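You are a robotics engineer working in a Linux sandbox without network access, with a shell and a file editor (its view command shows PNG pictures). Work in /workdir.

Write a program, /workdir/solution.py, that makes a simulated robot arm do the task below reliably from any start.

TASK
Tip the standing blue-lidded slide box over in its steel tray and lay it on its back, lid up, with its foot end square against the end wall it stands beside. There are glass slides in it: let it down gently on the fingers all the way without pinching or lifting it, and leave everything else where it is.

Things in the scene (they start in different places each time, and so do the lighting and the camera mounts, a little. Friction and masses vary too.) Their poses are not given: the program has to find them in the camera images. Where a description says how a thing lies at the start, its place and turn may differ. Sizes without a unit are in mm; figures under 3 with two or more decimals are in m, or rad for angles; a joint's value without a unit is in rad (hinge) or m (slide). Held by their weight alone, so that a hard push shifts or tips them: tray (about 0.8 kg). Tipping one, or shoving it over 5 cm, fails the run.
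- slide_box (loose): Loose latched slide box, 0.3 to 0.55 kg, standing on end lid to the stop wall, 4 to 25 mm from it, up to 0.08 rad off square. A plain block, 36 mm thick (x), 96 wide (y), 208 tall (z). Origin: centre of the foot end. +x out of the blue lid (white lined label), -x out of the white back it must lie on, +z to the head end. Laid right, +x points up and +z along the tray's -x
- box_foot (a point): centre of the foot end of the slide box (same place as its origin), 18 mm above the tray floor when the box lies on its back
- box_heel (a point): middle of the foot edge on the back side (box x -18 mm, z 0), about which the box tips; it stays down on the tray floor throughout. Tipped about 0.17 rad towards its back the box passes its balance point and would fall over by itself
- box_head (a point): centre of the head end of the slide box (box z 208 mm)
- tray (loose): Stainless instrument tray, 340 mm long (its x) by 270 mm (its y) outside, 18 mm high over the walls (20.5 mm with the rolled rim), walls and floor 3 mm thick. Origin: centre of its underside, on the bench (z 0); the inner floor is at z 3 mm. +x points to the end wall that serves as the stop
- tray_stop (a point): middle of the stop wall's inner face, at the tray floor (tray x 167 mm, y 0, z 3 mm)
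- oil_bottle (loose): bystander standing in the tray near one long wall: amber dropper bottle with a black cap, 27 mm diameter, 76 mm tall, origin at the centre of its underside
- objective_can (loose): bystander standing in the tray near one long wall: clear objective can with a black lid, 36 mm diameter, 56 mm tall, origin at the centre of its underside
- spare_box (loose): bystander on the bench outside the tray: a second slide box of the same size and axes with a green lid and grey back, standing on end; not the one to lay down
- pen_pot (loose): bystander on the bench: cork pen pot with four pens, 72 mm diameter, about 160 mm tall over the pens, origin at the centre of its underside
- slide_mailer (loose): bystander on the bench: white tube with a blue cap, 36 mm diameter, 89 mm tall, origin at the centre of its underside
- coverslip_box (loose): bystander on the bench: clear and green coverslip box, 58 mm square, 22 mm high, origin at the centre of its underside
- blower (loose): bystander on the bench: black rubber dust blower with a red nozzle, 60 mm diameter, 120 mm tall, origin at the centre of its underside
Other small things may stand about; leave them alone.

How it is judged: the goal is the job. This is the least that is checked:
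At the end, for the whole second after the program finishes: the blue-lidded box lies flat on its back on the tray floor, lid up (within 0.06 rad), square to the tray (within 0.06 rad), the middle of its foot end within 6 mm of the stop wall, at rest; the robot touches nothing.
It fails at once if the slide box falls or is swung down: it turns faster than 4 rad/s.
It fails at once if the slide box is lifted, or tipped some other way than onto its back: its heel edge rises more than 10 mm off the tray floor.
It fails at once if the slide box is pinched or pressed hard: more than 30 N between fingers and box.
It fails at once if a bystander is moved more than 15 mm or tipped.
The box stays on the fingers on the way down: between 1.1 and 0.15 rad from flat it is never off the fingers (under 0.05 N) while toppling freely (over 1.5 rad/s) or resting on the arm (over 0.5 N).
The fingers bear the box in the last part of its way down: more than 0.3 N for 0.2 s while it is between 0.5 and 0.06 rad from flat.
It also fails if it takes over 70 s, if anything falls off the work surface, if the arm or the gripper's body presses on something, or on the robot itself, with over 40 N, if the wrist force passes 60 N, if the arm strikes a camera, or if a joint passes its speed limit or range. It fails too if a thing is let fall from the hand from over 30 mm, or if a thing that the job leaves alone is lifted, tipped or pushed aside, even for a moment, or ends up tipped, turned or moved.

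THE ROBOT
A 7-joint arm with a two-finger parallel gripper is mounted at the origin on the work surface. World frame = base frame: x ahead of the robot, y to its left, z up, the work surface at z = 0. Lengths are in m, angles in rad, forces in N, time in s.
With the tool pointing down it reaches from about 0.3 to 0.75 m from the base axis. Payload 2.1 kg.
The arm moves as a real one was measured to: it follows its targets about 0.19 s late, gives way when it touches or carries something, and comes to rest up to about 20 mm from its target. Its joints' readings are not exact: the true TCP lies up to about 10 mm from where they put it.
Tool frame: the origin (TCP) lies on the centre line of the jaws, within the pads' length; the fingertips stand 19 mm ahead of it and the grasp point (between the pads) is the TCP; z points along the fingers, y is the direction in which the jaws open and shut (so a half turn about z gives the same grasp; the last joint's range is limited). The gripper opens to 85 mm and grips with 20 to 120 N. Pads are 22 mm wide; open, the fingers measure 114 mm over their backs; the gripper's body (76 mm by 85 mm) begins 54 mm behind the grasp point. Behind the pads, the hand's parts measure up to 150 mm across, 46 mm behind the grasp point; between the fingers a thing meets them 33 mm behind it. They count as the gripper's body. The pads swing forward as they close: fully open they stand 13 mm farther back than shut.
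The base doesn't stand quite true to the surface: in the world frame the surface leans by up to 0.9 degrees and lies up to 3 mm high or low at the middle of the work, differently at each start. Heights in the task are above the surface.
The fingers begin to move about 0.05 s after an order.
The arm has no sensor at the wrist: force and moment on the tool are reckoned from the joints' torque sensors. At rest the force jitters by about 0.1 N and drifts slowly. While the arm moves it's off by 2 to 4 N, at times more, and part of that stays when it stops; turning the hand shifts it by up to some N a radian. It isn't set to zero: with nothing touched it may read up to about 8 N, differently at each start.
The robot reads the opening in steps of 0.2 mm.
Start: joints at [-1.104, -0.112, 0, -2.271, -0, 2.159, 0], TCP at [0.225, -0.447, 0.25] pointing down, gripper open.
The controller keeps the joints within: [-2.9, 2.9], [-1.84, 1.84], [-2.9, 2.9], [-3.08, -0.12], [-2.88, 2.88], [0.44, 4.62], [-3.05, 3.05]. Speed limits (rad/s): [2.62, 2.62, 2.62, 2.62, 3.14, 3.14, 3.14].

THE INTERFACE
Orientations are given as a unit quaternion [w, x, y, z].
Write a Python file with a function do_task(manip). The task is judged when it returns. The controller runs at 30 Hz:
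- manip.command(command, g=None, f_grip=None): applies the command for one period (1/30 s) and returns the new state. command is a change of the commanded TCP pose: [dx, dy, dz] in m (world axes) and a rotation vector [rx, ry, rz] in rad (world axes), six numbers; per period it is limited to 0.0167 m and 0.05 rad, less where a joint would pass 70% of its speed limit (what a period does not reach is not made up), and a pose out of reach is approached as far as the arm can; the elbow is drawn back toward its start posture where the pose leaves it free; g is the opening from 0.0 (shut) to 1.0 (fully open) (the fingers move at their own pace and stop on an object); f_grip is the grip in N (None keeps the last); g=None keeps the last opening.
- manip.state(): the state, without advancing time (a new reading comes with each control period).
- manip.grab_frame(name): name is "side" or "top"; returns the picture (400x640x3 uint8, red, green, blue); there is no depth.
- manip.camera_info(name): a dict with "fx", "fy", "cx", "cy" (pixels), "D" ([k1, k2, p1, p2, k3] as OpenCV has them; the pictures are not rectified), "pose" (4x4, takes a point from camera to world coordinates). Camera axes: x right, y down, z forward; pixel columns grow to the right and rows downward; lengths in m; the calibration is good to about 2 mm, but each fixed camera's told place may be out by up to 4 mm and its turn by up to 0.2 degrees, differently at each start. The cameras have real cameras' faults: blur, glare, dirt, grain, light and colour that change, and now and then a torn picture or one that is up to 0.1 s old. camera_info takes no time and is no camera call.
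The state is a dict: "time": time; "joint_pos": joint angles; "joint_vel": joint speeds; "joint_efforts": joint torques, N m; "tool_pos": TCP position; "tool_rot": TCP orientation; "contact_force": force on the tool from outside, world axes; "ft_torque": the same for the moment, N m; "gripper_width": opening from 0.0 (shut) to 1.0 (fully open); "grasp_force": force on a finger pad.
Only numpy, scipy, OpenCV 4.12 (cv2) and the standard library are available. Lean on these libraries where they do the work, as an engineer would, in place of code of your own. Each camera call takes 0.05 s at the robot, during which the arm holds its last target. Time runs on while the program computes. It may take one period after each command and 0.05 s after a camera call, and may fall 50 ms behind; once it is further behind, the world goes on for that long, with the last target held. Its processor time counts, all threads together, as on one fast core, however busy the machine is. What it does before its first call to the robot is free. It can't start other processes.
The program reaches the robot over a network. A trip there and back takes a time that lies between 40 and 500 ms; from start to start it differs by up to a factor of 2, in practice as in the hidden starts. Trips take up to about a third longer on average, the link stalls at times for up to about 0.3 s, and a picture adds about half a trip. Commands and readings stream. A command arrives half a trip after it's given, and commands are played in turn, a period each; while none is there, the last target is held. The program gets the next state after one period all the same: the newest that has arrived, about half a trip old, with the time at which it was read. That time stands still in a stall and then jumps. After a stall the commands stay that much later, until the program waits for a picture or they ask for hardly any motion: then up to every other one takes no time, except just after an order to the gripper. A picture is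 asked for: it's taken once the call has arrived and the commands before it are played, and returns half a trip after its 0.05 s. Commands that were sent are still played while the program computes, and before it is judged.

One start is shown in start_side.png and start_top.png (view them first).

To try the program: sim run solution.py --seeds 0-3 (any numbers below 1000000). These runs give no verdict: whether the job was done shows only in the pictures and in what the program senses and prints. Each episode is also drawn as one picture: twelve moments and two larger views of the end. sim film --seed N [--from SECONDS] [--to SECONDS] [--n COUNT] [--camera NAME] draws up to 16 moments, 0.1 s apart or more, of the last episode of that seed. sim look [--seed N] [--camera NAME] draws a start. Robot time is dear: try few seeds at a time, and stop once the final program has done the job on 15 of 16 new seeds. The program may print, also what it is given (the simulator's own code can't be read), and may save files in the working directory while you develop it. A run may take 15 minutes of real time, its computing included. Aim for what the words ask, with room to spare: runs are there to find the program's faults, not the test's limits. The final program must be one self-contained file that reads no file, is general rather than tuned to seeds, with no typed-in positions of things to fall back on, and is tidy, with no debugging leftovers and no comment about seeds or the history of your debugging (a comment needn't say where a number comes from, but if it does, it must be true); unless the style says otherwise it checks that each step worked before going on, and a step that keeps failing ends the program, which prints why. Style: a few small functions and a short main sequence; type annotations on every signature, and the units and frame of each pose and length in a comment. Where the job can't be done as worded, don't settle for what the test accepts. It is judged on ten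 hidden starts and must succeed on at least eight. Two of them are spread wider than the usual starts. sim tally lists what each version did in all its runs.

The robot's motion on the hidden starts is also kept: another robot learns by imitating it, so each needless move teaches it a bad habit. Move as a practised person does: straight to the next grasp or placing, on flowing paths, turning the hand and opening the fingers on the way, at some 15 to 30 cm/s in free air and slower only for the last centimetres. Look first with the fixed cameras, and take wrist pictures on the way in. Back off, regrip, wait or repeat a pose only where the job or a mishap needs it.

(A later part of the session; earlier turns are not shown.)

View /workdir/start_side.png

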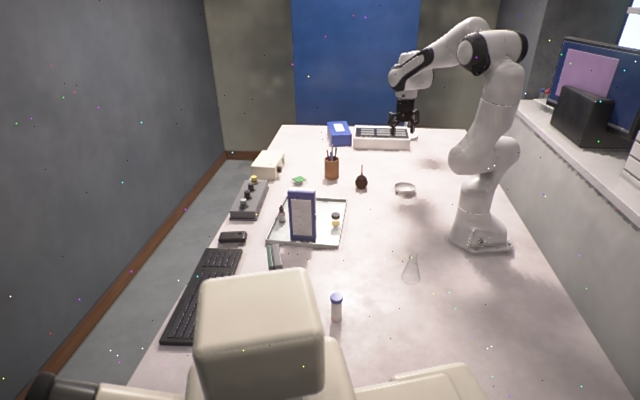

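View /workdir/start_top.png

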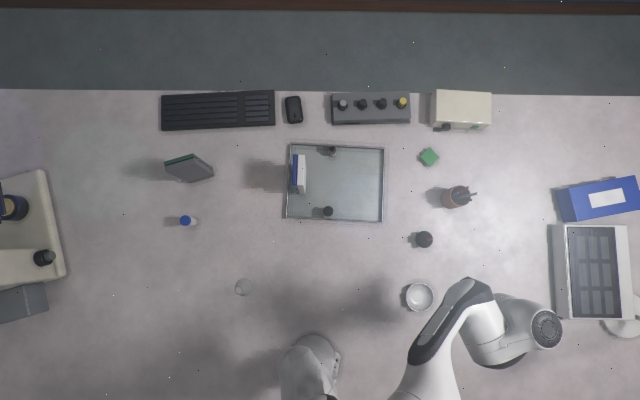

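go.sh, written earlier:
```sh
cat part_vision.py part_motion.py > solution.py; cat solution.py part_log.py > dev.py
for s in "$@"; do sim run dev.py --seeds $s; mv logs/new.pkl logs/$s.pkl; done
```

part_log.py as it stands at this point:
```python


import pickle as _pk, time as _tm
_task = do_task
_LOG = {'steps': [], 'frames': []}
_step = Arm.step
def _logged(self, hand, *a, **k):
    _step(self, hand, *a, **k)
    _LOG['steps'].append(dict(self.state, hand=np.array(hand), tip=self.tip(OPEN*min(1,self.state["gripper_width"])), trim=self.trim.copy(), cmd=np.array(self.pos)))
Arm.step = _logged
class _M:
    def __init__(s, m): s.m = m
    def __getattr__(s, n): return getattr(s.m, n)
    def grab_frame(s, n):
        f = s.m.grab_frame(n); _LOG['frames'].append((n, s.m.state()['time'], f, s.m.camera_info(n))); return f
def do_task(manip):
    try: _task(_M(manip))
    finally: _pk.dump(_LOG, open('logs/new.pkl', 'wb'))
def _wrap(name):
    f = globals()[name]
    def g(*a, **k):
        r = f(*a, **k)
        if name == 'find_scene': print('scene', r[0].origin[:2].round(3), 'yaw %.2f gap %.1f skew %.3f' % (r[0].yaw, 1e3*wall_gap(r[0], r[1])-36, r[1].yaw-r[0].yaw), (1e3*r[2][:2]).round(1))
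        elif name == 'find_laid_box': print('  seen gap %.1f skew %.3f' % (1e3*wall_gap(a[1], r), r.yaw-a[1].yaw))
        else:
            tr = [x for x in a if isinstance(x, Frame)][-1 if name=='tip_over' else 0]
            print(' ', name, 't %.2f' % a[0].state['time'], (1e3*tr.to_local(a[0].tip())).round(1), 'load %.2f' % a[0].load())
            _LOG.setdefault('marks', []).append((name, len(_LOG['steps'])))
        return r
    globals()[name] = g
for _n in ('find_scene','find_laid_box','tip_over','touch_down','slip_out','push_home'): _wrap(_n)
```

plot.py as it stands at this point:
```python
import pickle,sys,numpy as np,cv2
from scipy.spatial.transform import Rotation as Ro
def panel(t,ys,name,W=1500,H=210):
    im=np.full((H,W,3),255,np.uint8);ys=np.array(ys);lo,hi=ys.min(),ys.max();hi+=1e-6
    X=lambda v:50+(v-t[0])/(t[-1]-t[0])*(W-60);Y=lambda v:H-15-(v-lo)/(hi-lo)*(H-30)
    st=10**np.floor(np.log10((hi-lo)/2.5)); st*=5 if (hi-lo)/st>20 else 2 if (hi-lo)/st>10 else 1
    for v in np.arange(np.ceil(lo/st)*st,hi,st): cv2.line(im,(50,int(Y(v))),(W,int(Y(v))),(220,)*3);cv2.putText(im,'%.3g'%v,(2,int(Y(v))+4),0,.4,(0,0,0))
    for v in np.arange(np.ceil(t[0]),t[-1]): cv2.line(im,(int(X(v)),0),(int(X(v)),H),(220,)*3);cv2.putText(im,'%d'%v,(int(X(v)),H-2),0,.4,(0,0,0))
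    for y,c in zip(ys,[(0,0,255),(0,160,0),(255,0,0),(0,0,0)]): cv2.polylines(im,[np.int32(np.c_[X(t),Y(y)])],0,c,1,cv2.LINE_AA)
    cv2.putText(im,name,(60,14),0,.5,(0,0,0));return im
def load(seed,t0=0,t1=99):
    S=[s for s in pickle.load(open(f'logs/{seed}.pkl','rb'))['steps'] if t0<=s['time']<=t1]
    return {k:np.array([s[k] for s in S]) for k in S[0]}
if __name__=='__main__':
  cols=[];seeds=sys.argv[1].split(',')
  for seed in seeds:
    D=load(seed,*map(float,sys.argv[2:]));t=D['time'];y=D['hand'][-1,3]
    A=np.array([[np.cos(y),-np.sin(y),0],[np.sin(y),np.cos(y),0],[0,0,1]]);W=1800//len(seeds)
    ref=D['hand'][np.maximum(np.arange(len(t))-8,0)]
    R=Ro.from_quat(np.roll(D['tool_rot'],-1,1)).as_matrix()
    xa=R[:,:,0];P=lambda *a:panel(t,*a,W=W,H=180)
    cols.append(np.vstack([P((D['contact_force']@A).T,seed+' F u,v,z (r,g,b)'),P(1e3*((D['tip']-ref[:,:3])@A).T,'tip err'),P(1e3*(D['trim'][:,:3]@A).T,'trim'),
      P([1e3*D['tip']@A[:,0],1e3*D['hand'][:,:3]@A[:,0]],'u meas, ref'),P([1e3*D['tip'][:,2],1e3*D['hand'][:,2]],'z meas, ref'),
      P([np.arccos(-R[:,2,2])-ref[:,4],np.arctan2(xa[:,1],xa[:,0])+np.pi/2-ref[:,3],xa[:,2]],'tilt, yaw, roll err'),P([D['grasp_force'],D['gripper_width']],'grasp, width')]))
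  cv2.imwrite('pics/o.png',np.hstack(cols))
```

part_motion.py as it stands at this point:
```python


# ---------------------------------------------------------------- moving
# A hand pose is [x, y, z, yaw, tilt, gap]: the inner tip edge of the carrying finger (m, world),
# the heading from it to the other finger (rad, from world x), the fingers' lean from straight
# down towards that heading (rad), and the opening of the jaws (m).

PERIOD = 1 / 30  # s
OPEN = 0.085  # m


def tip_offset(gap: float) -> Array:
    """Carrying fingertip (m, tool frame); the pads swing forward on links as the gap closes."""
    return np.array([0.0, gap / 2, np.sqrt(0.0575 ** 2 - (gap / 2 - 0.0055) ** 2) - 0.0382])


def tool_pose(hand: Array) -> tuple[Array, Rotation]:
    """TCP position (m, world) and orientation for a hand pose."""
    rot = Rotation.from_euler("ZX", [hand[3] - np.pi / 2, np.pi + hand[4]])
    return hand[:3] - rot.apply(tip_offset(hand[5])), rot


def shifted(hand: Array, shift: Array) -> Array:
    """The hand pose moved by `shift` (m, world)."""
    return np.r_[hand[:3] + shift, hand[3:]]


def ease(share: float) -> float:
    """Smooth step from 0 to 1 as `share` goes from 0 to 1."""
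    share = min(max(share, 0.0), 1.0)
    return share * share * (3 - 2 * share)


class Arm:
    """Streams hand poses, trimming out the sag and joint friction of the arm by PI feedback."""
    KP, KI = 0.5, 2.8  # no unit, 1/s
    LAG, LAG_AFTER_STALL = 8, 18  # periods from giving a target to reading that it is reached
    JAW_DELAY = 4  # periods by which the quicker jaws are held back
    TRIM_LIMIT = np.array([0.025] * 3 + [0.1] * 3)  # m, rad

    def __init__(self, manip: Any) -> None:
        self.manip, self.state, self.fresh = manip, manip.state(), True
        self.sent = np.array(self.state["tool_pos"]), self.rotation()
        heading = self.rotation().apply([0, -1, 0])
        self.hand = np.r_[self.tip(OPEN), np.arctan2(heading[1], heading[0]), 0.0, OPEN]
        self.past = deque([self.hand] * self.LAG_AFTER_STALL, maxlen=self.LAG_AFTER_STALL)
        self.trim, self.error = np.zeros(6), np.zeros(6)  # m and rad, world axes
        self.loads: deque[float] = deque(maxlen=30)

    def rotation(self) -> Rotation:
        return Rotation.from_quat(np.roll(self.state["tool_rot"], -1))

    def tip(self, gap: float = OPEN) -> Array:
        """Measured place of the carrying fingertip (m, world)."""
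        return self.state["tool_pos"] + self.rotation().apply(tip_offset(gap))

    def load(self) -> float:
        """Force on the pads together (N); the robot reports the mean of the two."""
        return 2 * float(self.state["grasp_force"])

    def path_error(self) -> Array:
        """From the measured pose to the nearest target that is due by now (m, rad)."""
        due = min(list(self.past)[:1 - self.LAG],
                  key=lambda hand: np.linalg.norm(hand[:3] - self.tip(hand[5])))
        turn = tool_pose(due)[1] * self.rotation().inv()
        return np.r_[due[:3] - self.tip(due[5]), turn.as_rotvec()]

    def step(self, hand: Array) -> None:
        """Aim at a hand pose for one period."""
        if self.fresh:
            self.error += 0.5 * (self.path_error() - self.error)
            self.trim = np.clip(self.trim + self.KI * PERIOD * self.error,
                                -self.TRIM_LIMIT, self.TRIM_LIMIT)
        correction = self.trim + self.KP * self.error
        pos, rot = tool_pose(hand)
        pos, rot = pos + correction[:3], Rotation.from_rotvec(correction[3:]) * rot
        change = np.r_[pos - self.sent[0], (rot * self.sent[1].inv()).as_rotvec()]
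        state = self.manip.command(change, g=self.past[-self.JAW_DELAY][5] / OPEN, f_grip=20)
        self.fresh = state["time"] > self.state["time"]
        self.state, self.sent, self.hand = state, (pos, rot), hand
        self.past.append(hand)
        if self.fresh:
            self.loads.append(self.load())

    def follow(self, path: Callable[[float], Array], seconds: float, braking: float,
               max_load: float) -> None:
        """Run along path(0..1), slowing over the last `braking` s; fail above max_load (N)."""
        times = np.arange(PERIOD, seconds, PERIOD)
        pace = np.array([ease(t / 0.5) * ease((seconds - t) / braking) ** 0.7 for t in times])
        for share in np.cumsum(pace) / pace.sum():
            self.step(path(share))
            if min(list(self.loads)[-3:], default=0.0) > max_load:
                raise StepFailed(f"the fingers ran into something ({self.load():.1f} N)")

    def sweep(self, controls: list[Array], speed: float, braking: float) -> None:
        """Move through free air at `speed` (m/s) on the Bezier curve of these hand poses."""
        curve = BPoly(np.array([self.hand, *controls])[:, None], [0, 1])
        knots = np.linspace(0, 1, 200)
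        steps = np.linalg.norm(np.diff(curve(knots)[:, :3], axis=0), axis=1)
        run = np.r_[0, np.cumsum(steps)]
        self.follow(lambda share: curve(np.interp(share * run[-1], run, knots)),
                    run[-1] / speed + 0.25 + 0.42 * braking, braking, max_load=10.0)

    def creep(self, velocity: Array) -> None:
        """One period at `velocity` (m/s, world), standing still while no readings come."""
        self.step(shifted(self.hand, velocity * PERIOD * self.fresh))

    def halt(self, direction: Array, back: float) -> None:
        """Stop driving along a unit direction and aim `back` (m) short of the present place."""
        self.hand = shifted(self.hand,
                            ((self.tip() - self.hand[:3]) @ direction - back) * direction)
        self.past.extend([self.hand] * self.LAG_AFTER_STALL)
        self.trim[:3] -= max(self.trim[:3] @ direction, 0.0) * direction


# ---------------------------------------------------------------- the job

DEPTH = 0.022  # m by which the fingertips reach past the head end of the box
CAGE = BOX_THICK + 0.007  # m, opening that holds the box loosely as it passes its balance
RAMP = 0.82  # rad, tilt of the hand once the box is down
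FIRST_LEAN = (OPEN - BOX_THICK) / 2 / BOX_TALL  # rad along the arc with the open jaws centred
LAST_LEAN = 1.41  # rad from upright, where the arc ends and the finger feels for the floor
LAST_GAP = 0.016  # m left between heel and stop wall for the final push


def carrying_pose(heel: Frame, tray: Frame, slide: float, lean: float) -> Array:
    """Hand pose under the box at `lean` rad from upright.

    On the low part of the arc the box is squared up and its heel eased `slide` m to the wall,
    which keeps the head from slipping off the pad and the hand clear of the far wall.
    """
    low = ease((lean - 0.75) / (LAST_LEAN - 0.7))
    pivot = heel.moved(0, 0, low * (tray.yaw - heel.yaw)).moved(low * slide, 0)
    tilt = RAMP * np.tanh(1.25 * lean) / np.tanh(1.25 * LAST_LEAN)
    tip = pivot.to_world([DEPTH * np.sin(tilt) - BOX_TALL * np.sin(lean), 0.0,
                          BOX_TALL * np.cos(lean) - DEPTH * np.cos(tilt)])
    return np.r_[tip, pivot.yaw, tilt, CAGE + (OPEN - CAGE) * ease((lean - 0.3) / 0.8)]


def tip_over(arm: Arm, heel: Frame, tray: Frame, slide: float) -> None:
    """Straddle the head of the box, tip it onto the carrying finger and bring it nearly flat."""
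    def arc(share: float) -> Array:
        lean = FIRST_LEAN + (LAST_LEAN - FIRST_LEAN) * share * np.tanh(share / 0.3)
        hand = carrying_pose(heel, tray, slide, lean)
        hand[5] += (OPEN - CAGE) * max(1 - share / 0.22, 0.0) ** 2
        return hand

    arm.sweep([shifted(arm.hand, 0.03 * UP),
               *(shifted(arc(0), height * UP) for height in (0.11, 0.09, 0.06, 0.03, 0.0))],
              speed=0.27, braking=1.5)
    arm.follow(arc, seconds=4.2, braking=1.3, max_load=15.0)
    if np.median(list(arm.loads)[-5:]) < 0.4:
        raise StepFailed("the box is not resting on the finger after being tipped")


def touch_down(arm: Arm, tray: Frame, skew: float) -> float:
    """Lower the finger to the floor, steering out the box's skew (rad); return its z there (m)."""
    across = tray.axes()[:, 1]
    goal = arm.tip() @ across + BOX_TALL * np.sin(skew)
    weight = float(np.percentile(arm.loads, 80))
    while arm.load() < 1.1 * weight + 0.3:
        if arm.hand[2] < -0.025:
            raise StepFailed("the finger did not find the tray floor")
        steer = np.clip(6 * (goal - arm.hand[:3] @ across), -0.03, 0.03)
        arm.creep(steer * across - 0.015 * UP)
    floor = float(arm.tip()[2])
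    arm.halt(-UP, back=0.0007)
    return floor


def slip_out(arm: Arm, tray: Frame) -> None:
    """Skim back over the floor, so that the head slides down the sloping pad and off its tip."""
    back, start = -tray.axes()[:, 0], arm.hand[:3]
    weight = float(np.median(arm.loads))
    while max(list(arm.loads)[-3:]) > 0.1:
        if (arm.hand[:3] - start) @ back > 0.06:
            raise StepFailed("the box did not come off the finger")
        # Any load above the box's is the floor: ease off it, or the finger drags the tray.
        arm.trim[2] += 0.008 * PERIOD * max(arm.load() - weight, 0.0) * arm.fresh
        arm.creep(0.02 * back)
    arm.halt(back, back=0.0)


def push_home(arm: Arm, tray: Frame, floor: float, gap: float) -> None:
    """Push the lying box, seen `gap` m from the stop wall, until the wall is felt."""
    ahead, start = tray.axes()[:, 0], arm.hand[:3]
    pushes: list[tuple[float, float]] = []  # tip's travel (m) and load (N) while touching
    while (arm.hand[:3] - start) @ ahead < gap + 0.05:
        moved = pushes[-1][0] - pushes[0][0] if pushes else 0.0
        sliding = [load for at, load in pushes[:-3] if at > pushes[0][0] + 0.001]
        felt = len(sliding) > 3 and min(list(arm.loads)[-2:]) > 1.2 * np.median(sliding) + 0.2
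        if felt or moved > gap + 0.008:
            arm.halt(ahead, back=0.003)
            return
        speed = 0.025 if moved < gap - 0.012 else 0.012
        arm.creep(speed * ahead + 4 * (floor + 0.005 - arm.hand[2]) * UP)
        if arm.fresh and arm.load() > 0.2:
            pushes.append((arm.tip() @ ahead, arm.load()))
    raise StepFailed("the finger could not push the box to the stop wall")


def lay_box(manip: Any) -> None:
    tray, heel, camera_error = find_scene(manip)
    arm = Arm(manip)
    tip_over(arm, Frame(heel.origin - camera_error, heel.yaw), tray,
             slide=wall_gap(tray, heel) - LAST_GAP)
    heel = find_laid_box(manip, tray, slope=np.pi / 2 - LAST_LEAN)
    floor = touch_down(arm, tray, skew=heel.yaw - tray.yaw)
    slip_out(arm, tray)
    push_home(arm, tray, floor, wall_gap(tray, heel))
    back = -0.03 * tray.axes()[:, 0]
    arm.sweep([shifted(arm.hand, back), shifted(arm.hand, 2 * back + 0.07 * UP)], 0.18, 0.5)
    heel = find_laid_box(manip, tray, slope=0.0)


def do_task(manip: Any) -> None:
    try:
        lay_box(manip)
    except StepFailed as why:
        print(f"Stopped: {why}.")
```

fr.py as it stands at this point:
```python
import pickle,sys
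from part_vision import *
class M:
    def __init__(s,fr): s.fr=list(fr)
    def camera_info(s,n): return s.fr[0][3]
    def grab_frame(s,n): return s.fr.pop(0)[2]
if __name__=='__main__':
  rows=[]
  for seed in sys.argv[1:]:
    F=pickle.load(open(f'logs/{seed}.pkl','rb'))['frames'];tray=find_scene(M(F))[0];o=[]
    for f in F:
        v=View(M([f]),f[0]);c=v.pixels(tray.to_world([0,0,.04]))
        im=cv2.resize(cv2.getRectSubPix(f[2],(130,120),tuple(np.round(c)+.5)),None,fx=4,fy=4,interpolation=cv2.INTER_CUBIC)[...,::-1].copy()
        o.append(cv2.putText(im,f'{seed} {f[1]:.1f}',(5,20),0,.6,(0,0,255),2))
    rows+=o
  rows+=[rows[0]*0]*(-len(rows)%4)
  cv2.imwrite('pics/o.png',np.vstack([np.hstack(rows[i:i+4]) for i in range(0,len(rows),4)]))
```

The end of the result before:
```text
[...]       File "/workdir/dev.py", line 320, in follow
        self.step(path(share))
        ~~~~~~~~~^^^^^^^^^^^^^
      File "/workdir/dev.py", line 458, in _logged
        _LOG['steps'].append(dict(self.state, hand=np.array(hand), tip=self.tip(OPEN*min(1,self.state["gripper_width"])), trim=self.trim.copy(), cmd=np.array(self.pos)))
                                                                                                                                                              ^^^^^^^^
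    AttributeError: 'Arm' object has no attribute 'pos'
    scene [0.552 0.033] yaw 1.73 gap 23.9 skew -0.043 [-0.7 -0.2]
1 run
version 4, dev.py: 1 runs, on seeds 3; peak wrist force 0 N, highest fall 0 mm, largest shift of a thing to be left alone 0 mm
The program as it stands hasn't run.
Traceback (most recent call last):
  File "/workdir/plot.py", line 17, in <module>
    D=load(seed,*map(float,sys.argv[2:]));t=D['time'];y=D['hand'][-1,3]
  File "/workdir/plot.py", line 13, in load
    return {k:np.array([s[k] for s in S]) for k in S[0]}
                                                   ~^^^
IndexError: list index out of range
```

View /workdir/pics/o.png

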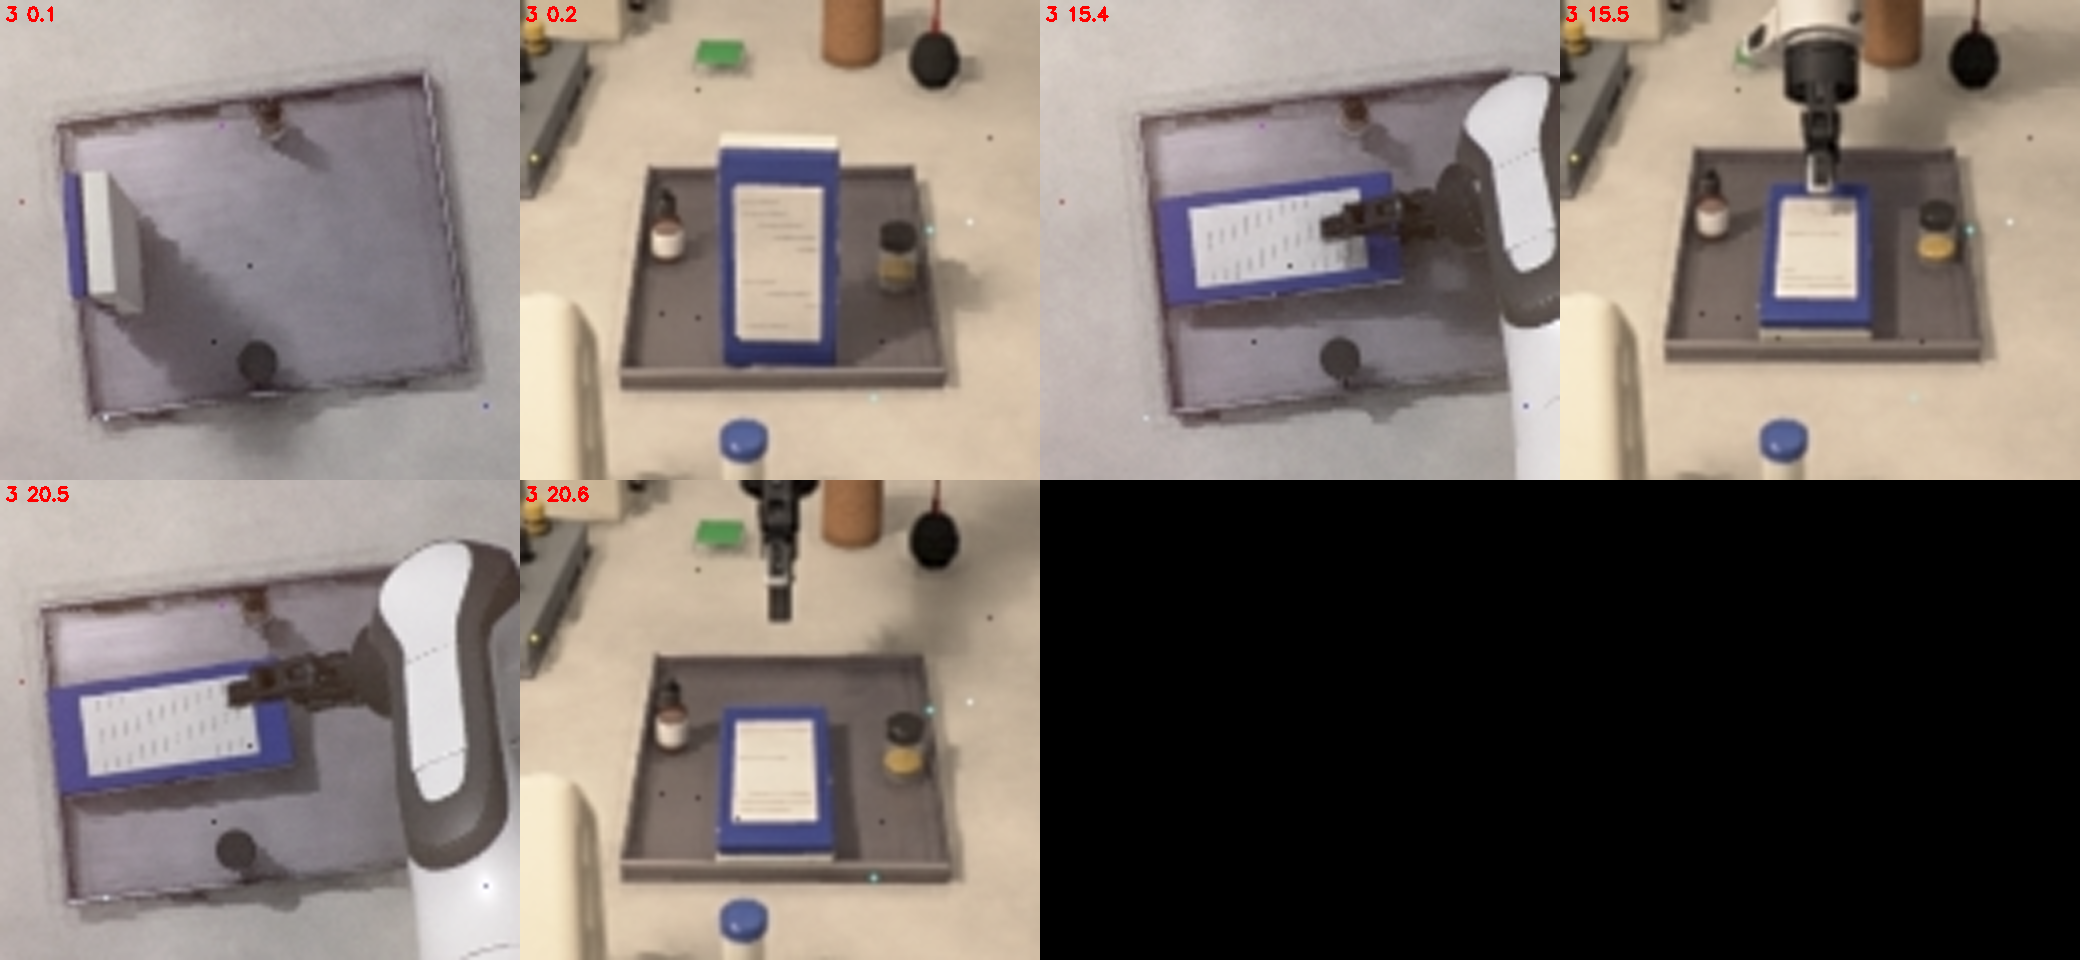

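```bash
cd /workdir; sed -i 's/np.array(self.pos)/np.array(self.sent[0])/' part_log.py; sed -i "s/\[D\['grasp_force'\],/[2*D['grasp_force'],/" plot.py; bash go.sh 3; python3 plot.py 3 2.5; sim tally | tail -2
```

View /workdir/pics/o.png

```text
seed 3: ran (14.86 s, 0.31 s of it while the program computed)
  peaks (forces smoothed over 0.04 s; joint_speed as a share of its limit): {'wrist_N': 2.46, 'joint_speed': 0.21}
  printed:
    scene [0.552 0.033] yaw 1.73 gap 23.9 skew -0.043 [-0.7 -0.2]
      tip_over t 8.19 [-36.9   1.4  26.5] load 1.92
      seen gap 11.9 skew -0.008
      touch_down t 9.99 [-39.1  -0.2   5.7] load 4.23
      slip_out t 11.28 [-58.9  -0.2   6.8] load 0.00
      push_home t 12.32 [-51.   -2.   10.5] load 1.61
      seen gap 3.0 skew -0.020
seed 3 drawn, picture: /workdir/pics/film_15_3.png
1 run
version 5, dev.py: 1 runs, on seeds 3; peak wrist force 2 N, highest fall 0 mm, largest shift of a thing to be left alone 0 mm
The program as it stands hasn't run.
```

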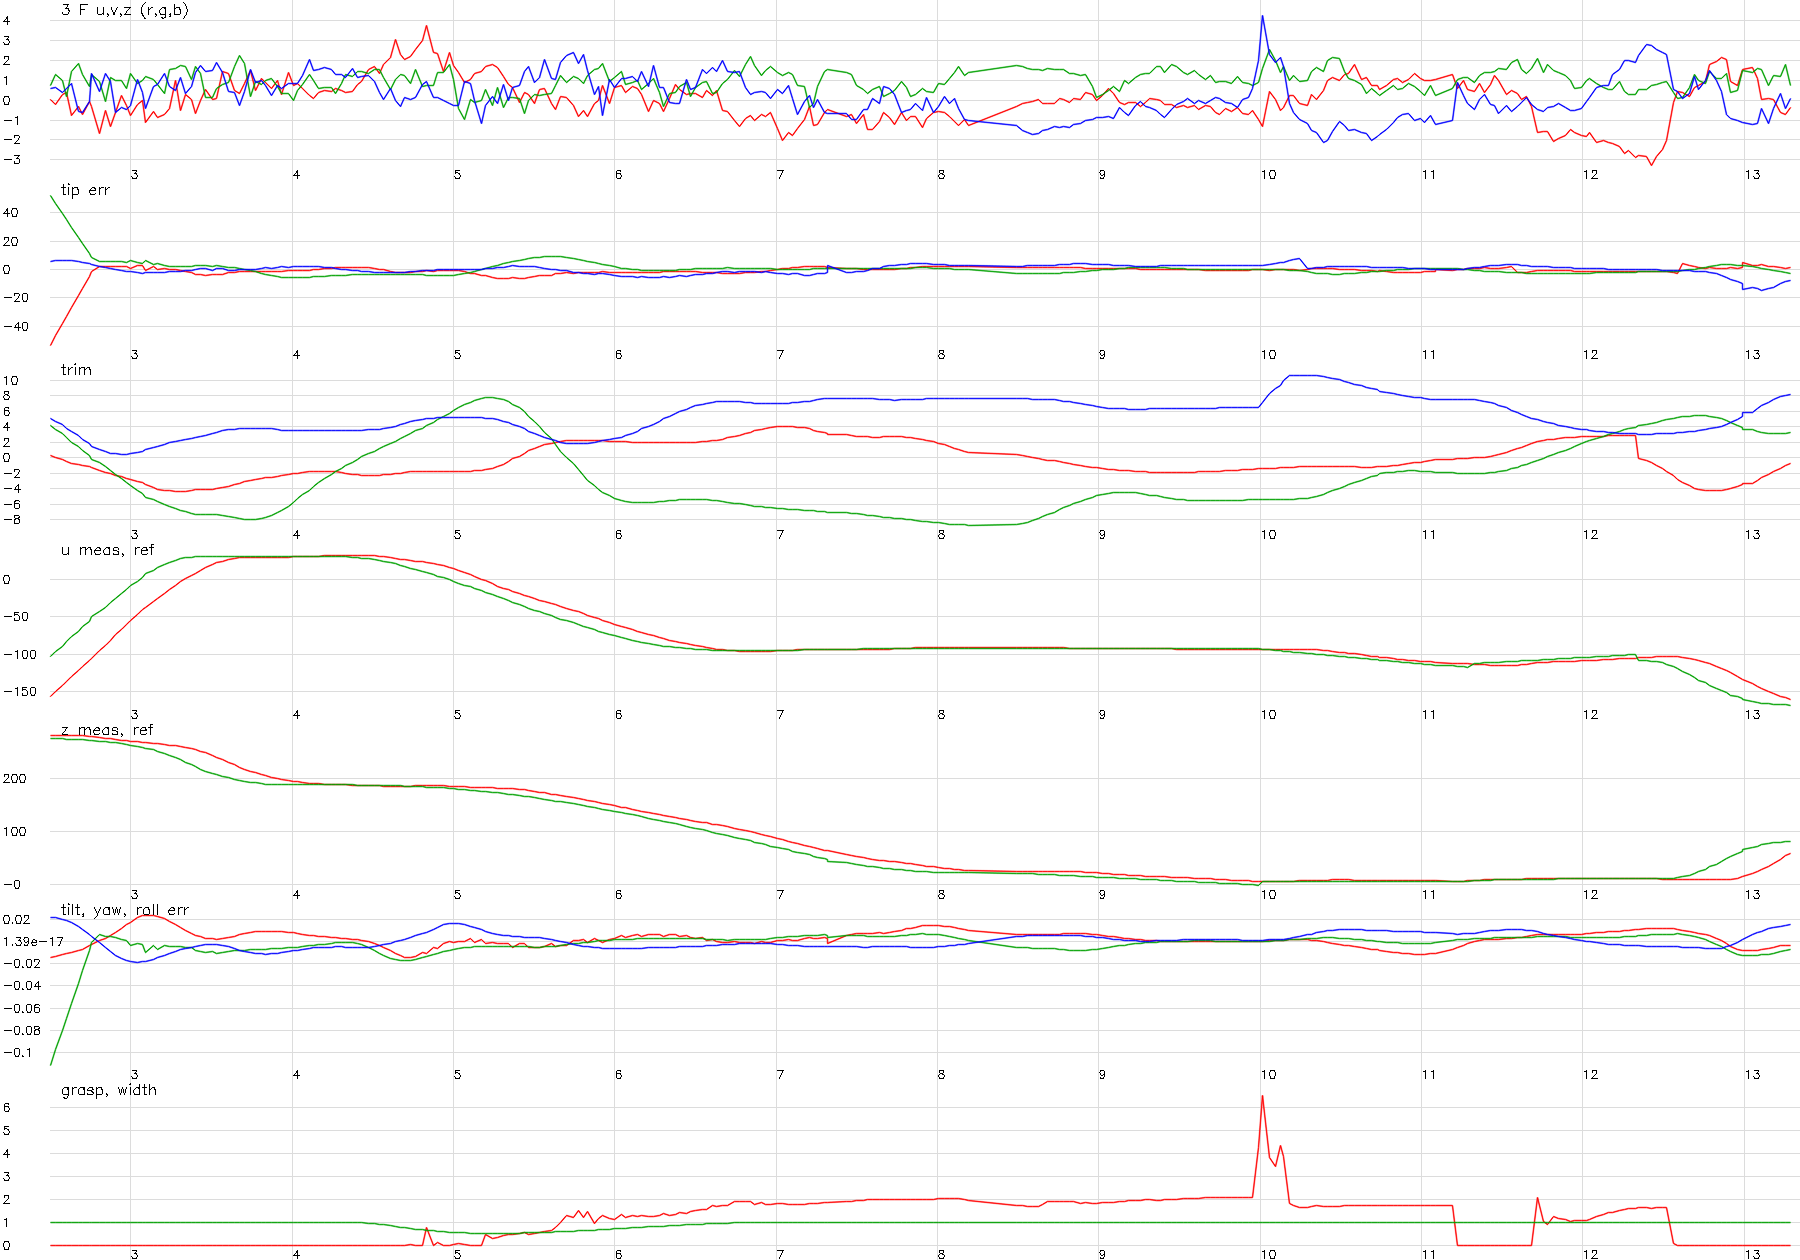

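```bash
cd /workdir; python3 - <<'E'
s=open('part_motion.py').read()
s=s[:s.index('def push_home')]
s=s.replace("LAST_GAP = 0.016","LAST_GAP = 0.020").replace("max(arm.load() - weight, 0.0) * arm.fresh","np.clip(arm.load() - weight, 0.0, 1.5) * arm.fresh").replace("0.015 * UP","0.017 * UP")
s+='''def wall_felt(loads: list[float]) -> bool:
    """Whether pushing loads (N) end in the wall's sudden step; friction only drifts."""
    return len(loads) >= 8 and min(loads[-2:]) > min(1.2 * np.median(loads[-6:-3]) + 0.35, 6.0)


def push_home(arm: Arm, tray: Frame, heel: Frame, floor: float) -> None:
    """Push the lying box square to the stop wall; `floor` is the fingertip's z on the floor (m)."""
    ahead, across, _ = tray.axes().T
    start, gap = arm.hand[:3], wall_gap(tray, heel)
    goal = arm.tip() @ across + 0.7 * BOX_TALL * np.sin(heel.yaw - tray.yaw)
    loads: list[float] = []
    contact = arm.tip()
    while not wall_felt(loads):
        pushed = (arm.tip() - contact) @ ahead
        if loads and pushed > gap + 0.005:
            break
        if (arm.hand[:3] - start) @ ahead > gap + 0.05:
            raise StepFailed("the finger could not push the box to the stop wall")
        speed = 0.025 if pushed < gap - 0.013 else 0.013
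        steer = np.clip(4 * (goal - arm.hand[:3] @ across), -speed, speed) if loads else 0.0
        arm.creep(speed * ahead + steer * across + 3 * (floor + 0.005 - arm.hand[2]) * UP)
        if not loads:
            contact = arm.tip()
        if arm.fresh and (loads or arm.load() > 0.2):
            loads.append(arm.load())
    arm.halt(ahead, back=0.003)


def seat(manip: Any, arm: Arm, tray: Frame, floor: float) -> None:
    """Push the box home, lift the hand clear and check; come back if it is not seated."""
    back = -tray.axes()[:, 0]
    heel = find_laid_box(manip, tray, slope=0.0)
    for tries_left in (2, 1, 0):
        push_home(arm, tray, heel, floor)
        at_box = arm.hand
        behind = shifted(at_box, 0.025 * back + 0.005 * UP)
        arm.sweep([behind, shifted(at_box, 0.05 * back + 0.06 * UP)], speed=0.18, braking=0.5)
        heel = find_laid_box(manip, tray, slope=0.0)
        if wall_gap(tray, heel) < 0.007 and abs(heel.yaw - tray.yaw) < 0.05:
            return
        if tries_left:
            arm.sweep([behind, shifted(at_box, 0.005 * back)], speed=0.15, braking=0.8)
    raise StepFailed("the box does not end up square against the stop wall")


def do_task(manip: Any) -> None:
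    try:
        tray, heel, camera_error = find_scene(manip)
        arm = Arm(manip)
        tip_over(arm, Frame(heel.origin - camera_error, heel.yaw), tray,
                 slide=wall_gap(tray, heel) - LAST_GAP)
        heel = find_laid_box(manip, tray, slope=np.pi / 2 - LAST_LEAN)
        floor = touch_down(arm, tray, skew=heel.yaw - tray.yaw)
        slip_out(arm, tray)
        seat(manip, arm, tray, floor)
    except StepFailed as why:
        print(f"Stopped: {why}.")
'''
open('part_motion.py','w').write(s)
E
cat > p2.py <<'E'
from plot import *
rows=[]
for seed in sys.argv[1:]:
    D=load(seed);m=dict(pickle.load(open(f'logs/{seed}.pkl','rb')).get('marks',[]));t=D['time'];y=D['hand'][-1,3]
    A=np.array([[np.cos(y),-np.sin(y),0],[np.sin(y),np.cos(y),0],[0,0,1]]);k=m.get('tip_over',len(t)-5);e=m.get('push_home',len(t))+12
    L=np.minimum(2*D['grasp_force'],8);p=1e3*D['tip']@A
    rows.append(np.hstack([panel(t[k-130:k],[L[k-130:k]],seed,W=500,H=200),panel(t[k:e],[L[k:e]],'load',W=750,H=200),panel(t[k:e],(p[k:e]-p[m.get('touch_down',k)-1]).T,'tip',W=650,H=200)]))
cv2.imwrite('pics/o.png',np.vstack(rows))
E
sed -i 's/--seeds $s;/--seeds $s | grep -v -e drawn -e "^1 run" -e printed;/' go.sh
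bash go.sh 1 12 14 18; python3 p2.py 1 12 14 18; sim tally | tail -2
```

View /workdir/pics/o.png

```text
seed 1: ran (15.65 s, 0.42 s of it while the program computed)
  peaks (forces smoothed over 0.04 s; joint_speed as a share of its limit): {'wrist_N': 2.76, 'joint_speed': 0.21}
    scene [0.629 0.087] yaw 1.99 gap 21.5 skew -0.021 [-0.4  1.2]
      tip_over t 8.46 [-42.6   7.1  23.9] load 1.71
      seen gap 8.9 skew 0.010
      touch_down t 10.13 [-44.9   8.5   6.1] load 8.06
      slip_out t 11.82 [-67.6   8.4   7.2] load 0.00
      seen gap 8.1 skew -0.011
      push_home t 13.19 [-58.3   6.7   9.5] load 1.55
      seen gap 1.5 skew -0.007
seed 12: ran (14.65 s, 0.38 s of it while the program computed)
  peaks (forces smoothed over 0.04 s; joint_speed as a share of its limit): {'wrist_N': 3.35, 'joint_speed': 0.32}
    scene [0.45  0.139] yaw 1.44 gap 17.5 skew -0.060 [-1.1 -0.4]
      tip_over t 8.48 [-38.5   6.8  21. ] load 2.18
      seen gap 7.4 skew -0.038
      touch_down t 10.22 [-41.8  -1.    7.6] load 6.23
      slip_out t 11.02 [-52.8  -5.6   9. ] load 0.00
      seen gap 3.6 skew 0.014
      push_home t 12.14 [-46.3  -2.5  11.4] load 1.79
      seen gap -1.0 skew -0.006
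seed 14: ran (14.88 s, 0.36 s of it while the program computed)
  peaks (forces smoothed over 0.04 s; joint_speed as a share of its limit): {'wrist_N': 2.5, 'joint_speed': 0.22}
    scene [ 0.489 -0.099] yaw 1.92 gap 9.2 skew 0.033 [-2.   0.8]
      tip_over t 7.70 [-43.2  -2.8  25.8] load 1.35
      seen gap 12.9 skew 0.014
      touch_down t 9.19 [-43.6   0.4   7.9] load 6.69
      slip_out t 10.82 [-67.4  -0.2   9.2] load 0.00
      seen gap 11.4 skew 0.000
      push_home t 12.39 [-58.1   1.2  13. ] load 0.65
      seen gap 4.0 skew -0.003
seed 18: ran (13.44 s, 0.39 s of it while the program computed)
  peaks (forces smoothed over 0.04 s; joint_speed as a share of its limit): {'wrist_N': 2.71, 'joint_speed': 0.27}
    scene [0.581 0.085] yaw 1.38 gap 7.7 skew 0.019 [-0.6 -0.7]
      tip_over t 8.62 [-39.1   0.2  22. ] load 2.29
      seen gap 5.4 skew -0.008
      touch_down t 8.62 [-39.1   0.2  22. ] load 2.29
      slip_out t 9.93 [-50.6  -0.5  23.7] load 0.00
      seen gap 0.3 skew 0.003
      push_home t 10.96 [-43.4   6.5  27.9] load 1.62
      seen gap -4.6 skew 0.003
version 6, dev.py: 4 runs, on seeds 1,12,14,18; peak wrist force 3 N, highest fall 0 mm, largest shift of a thing to be left alone 5 mm
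The program as it stands hasn't run.
```

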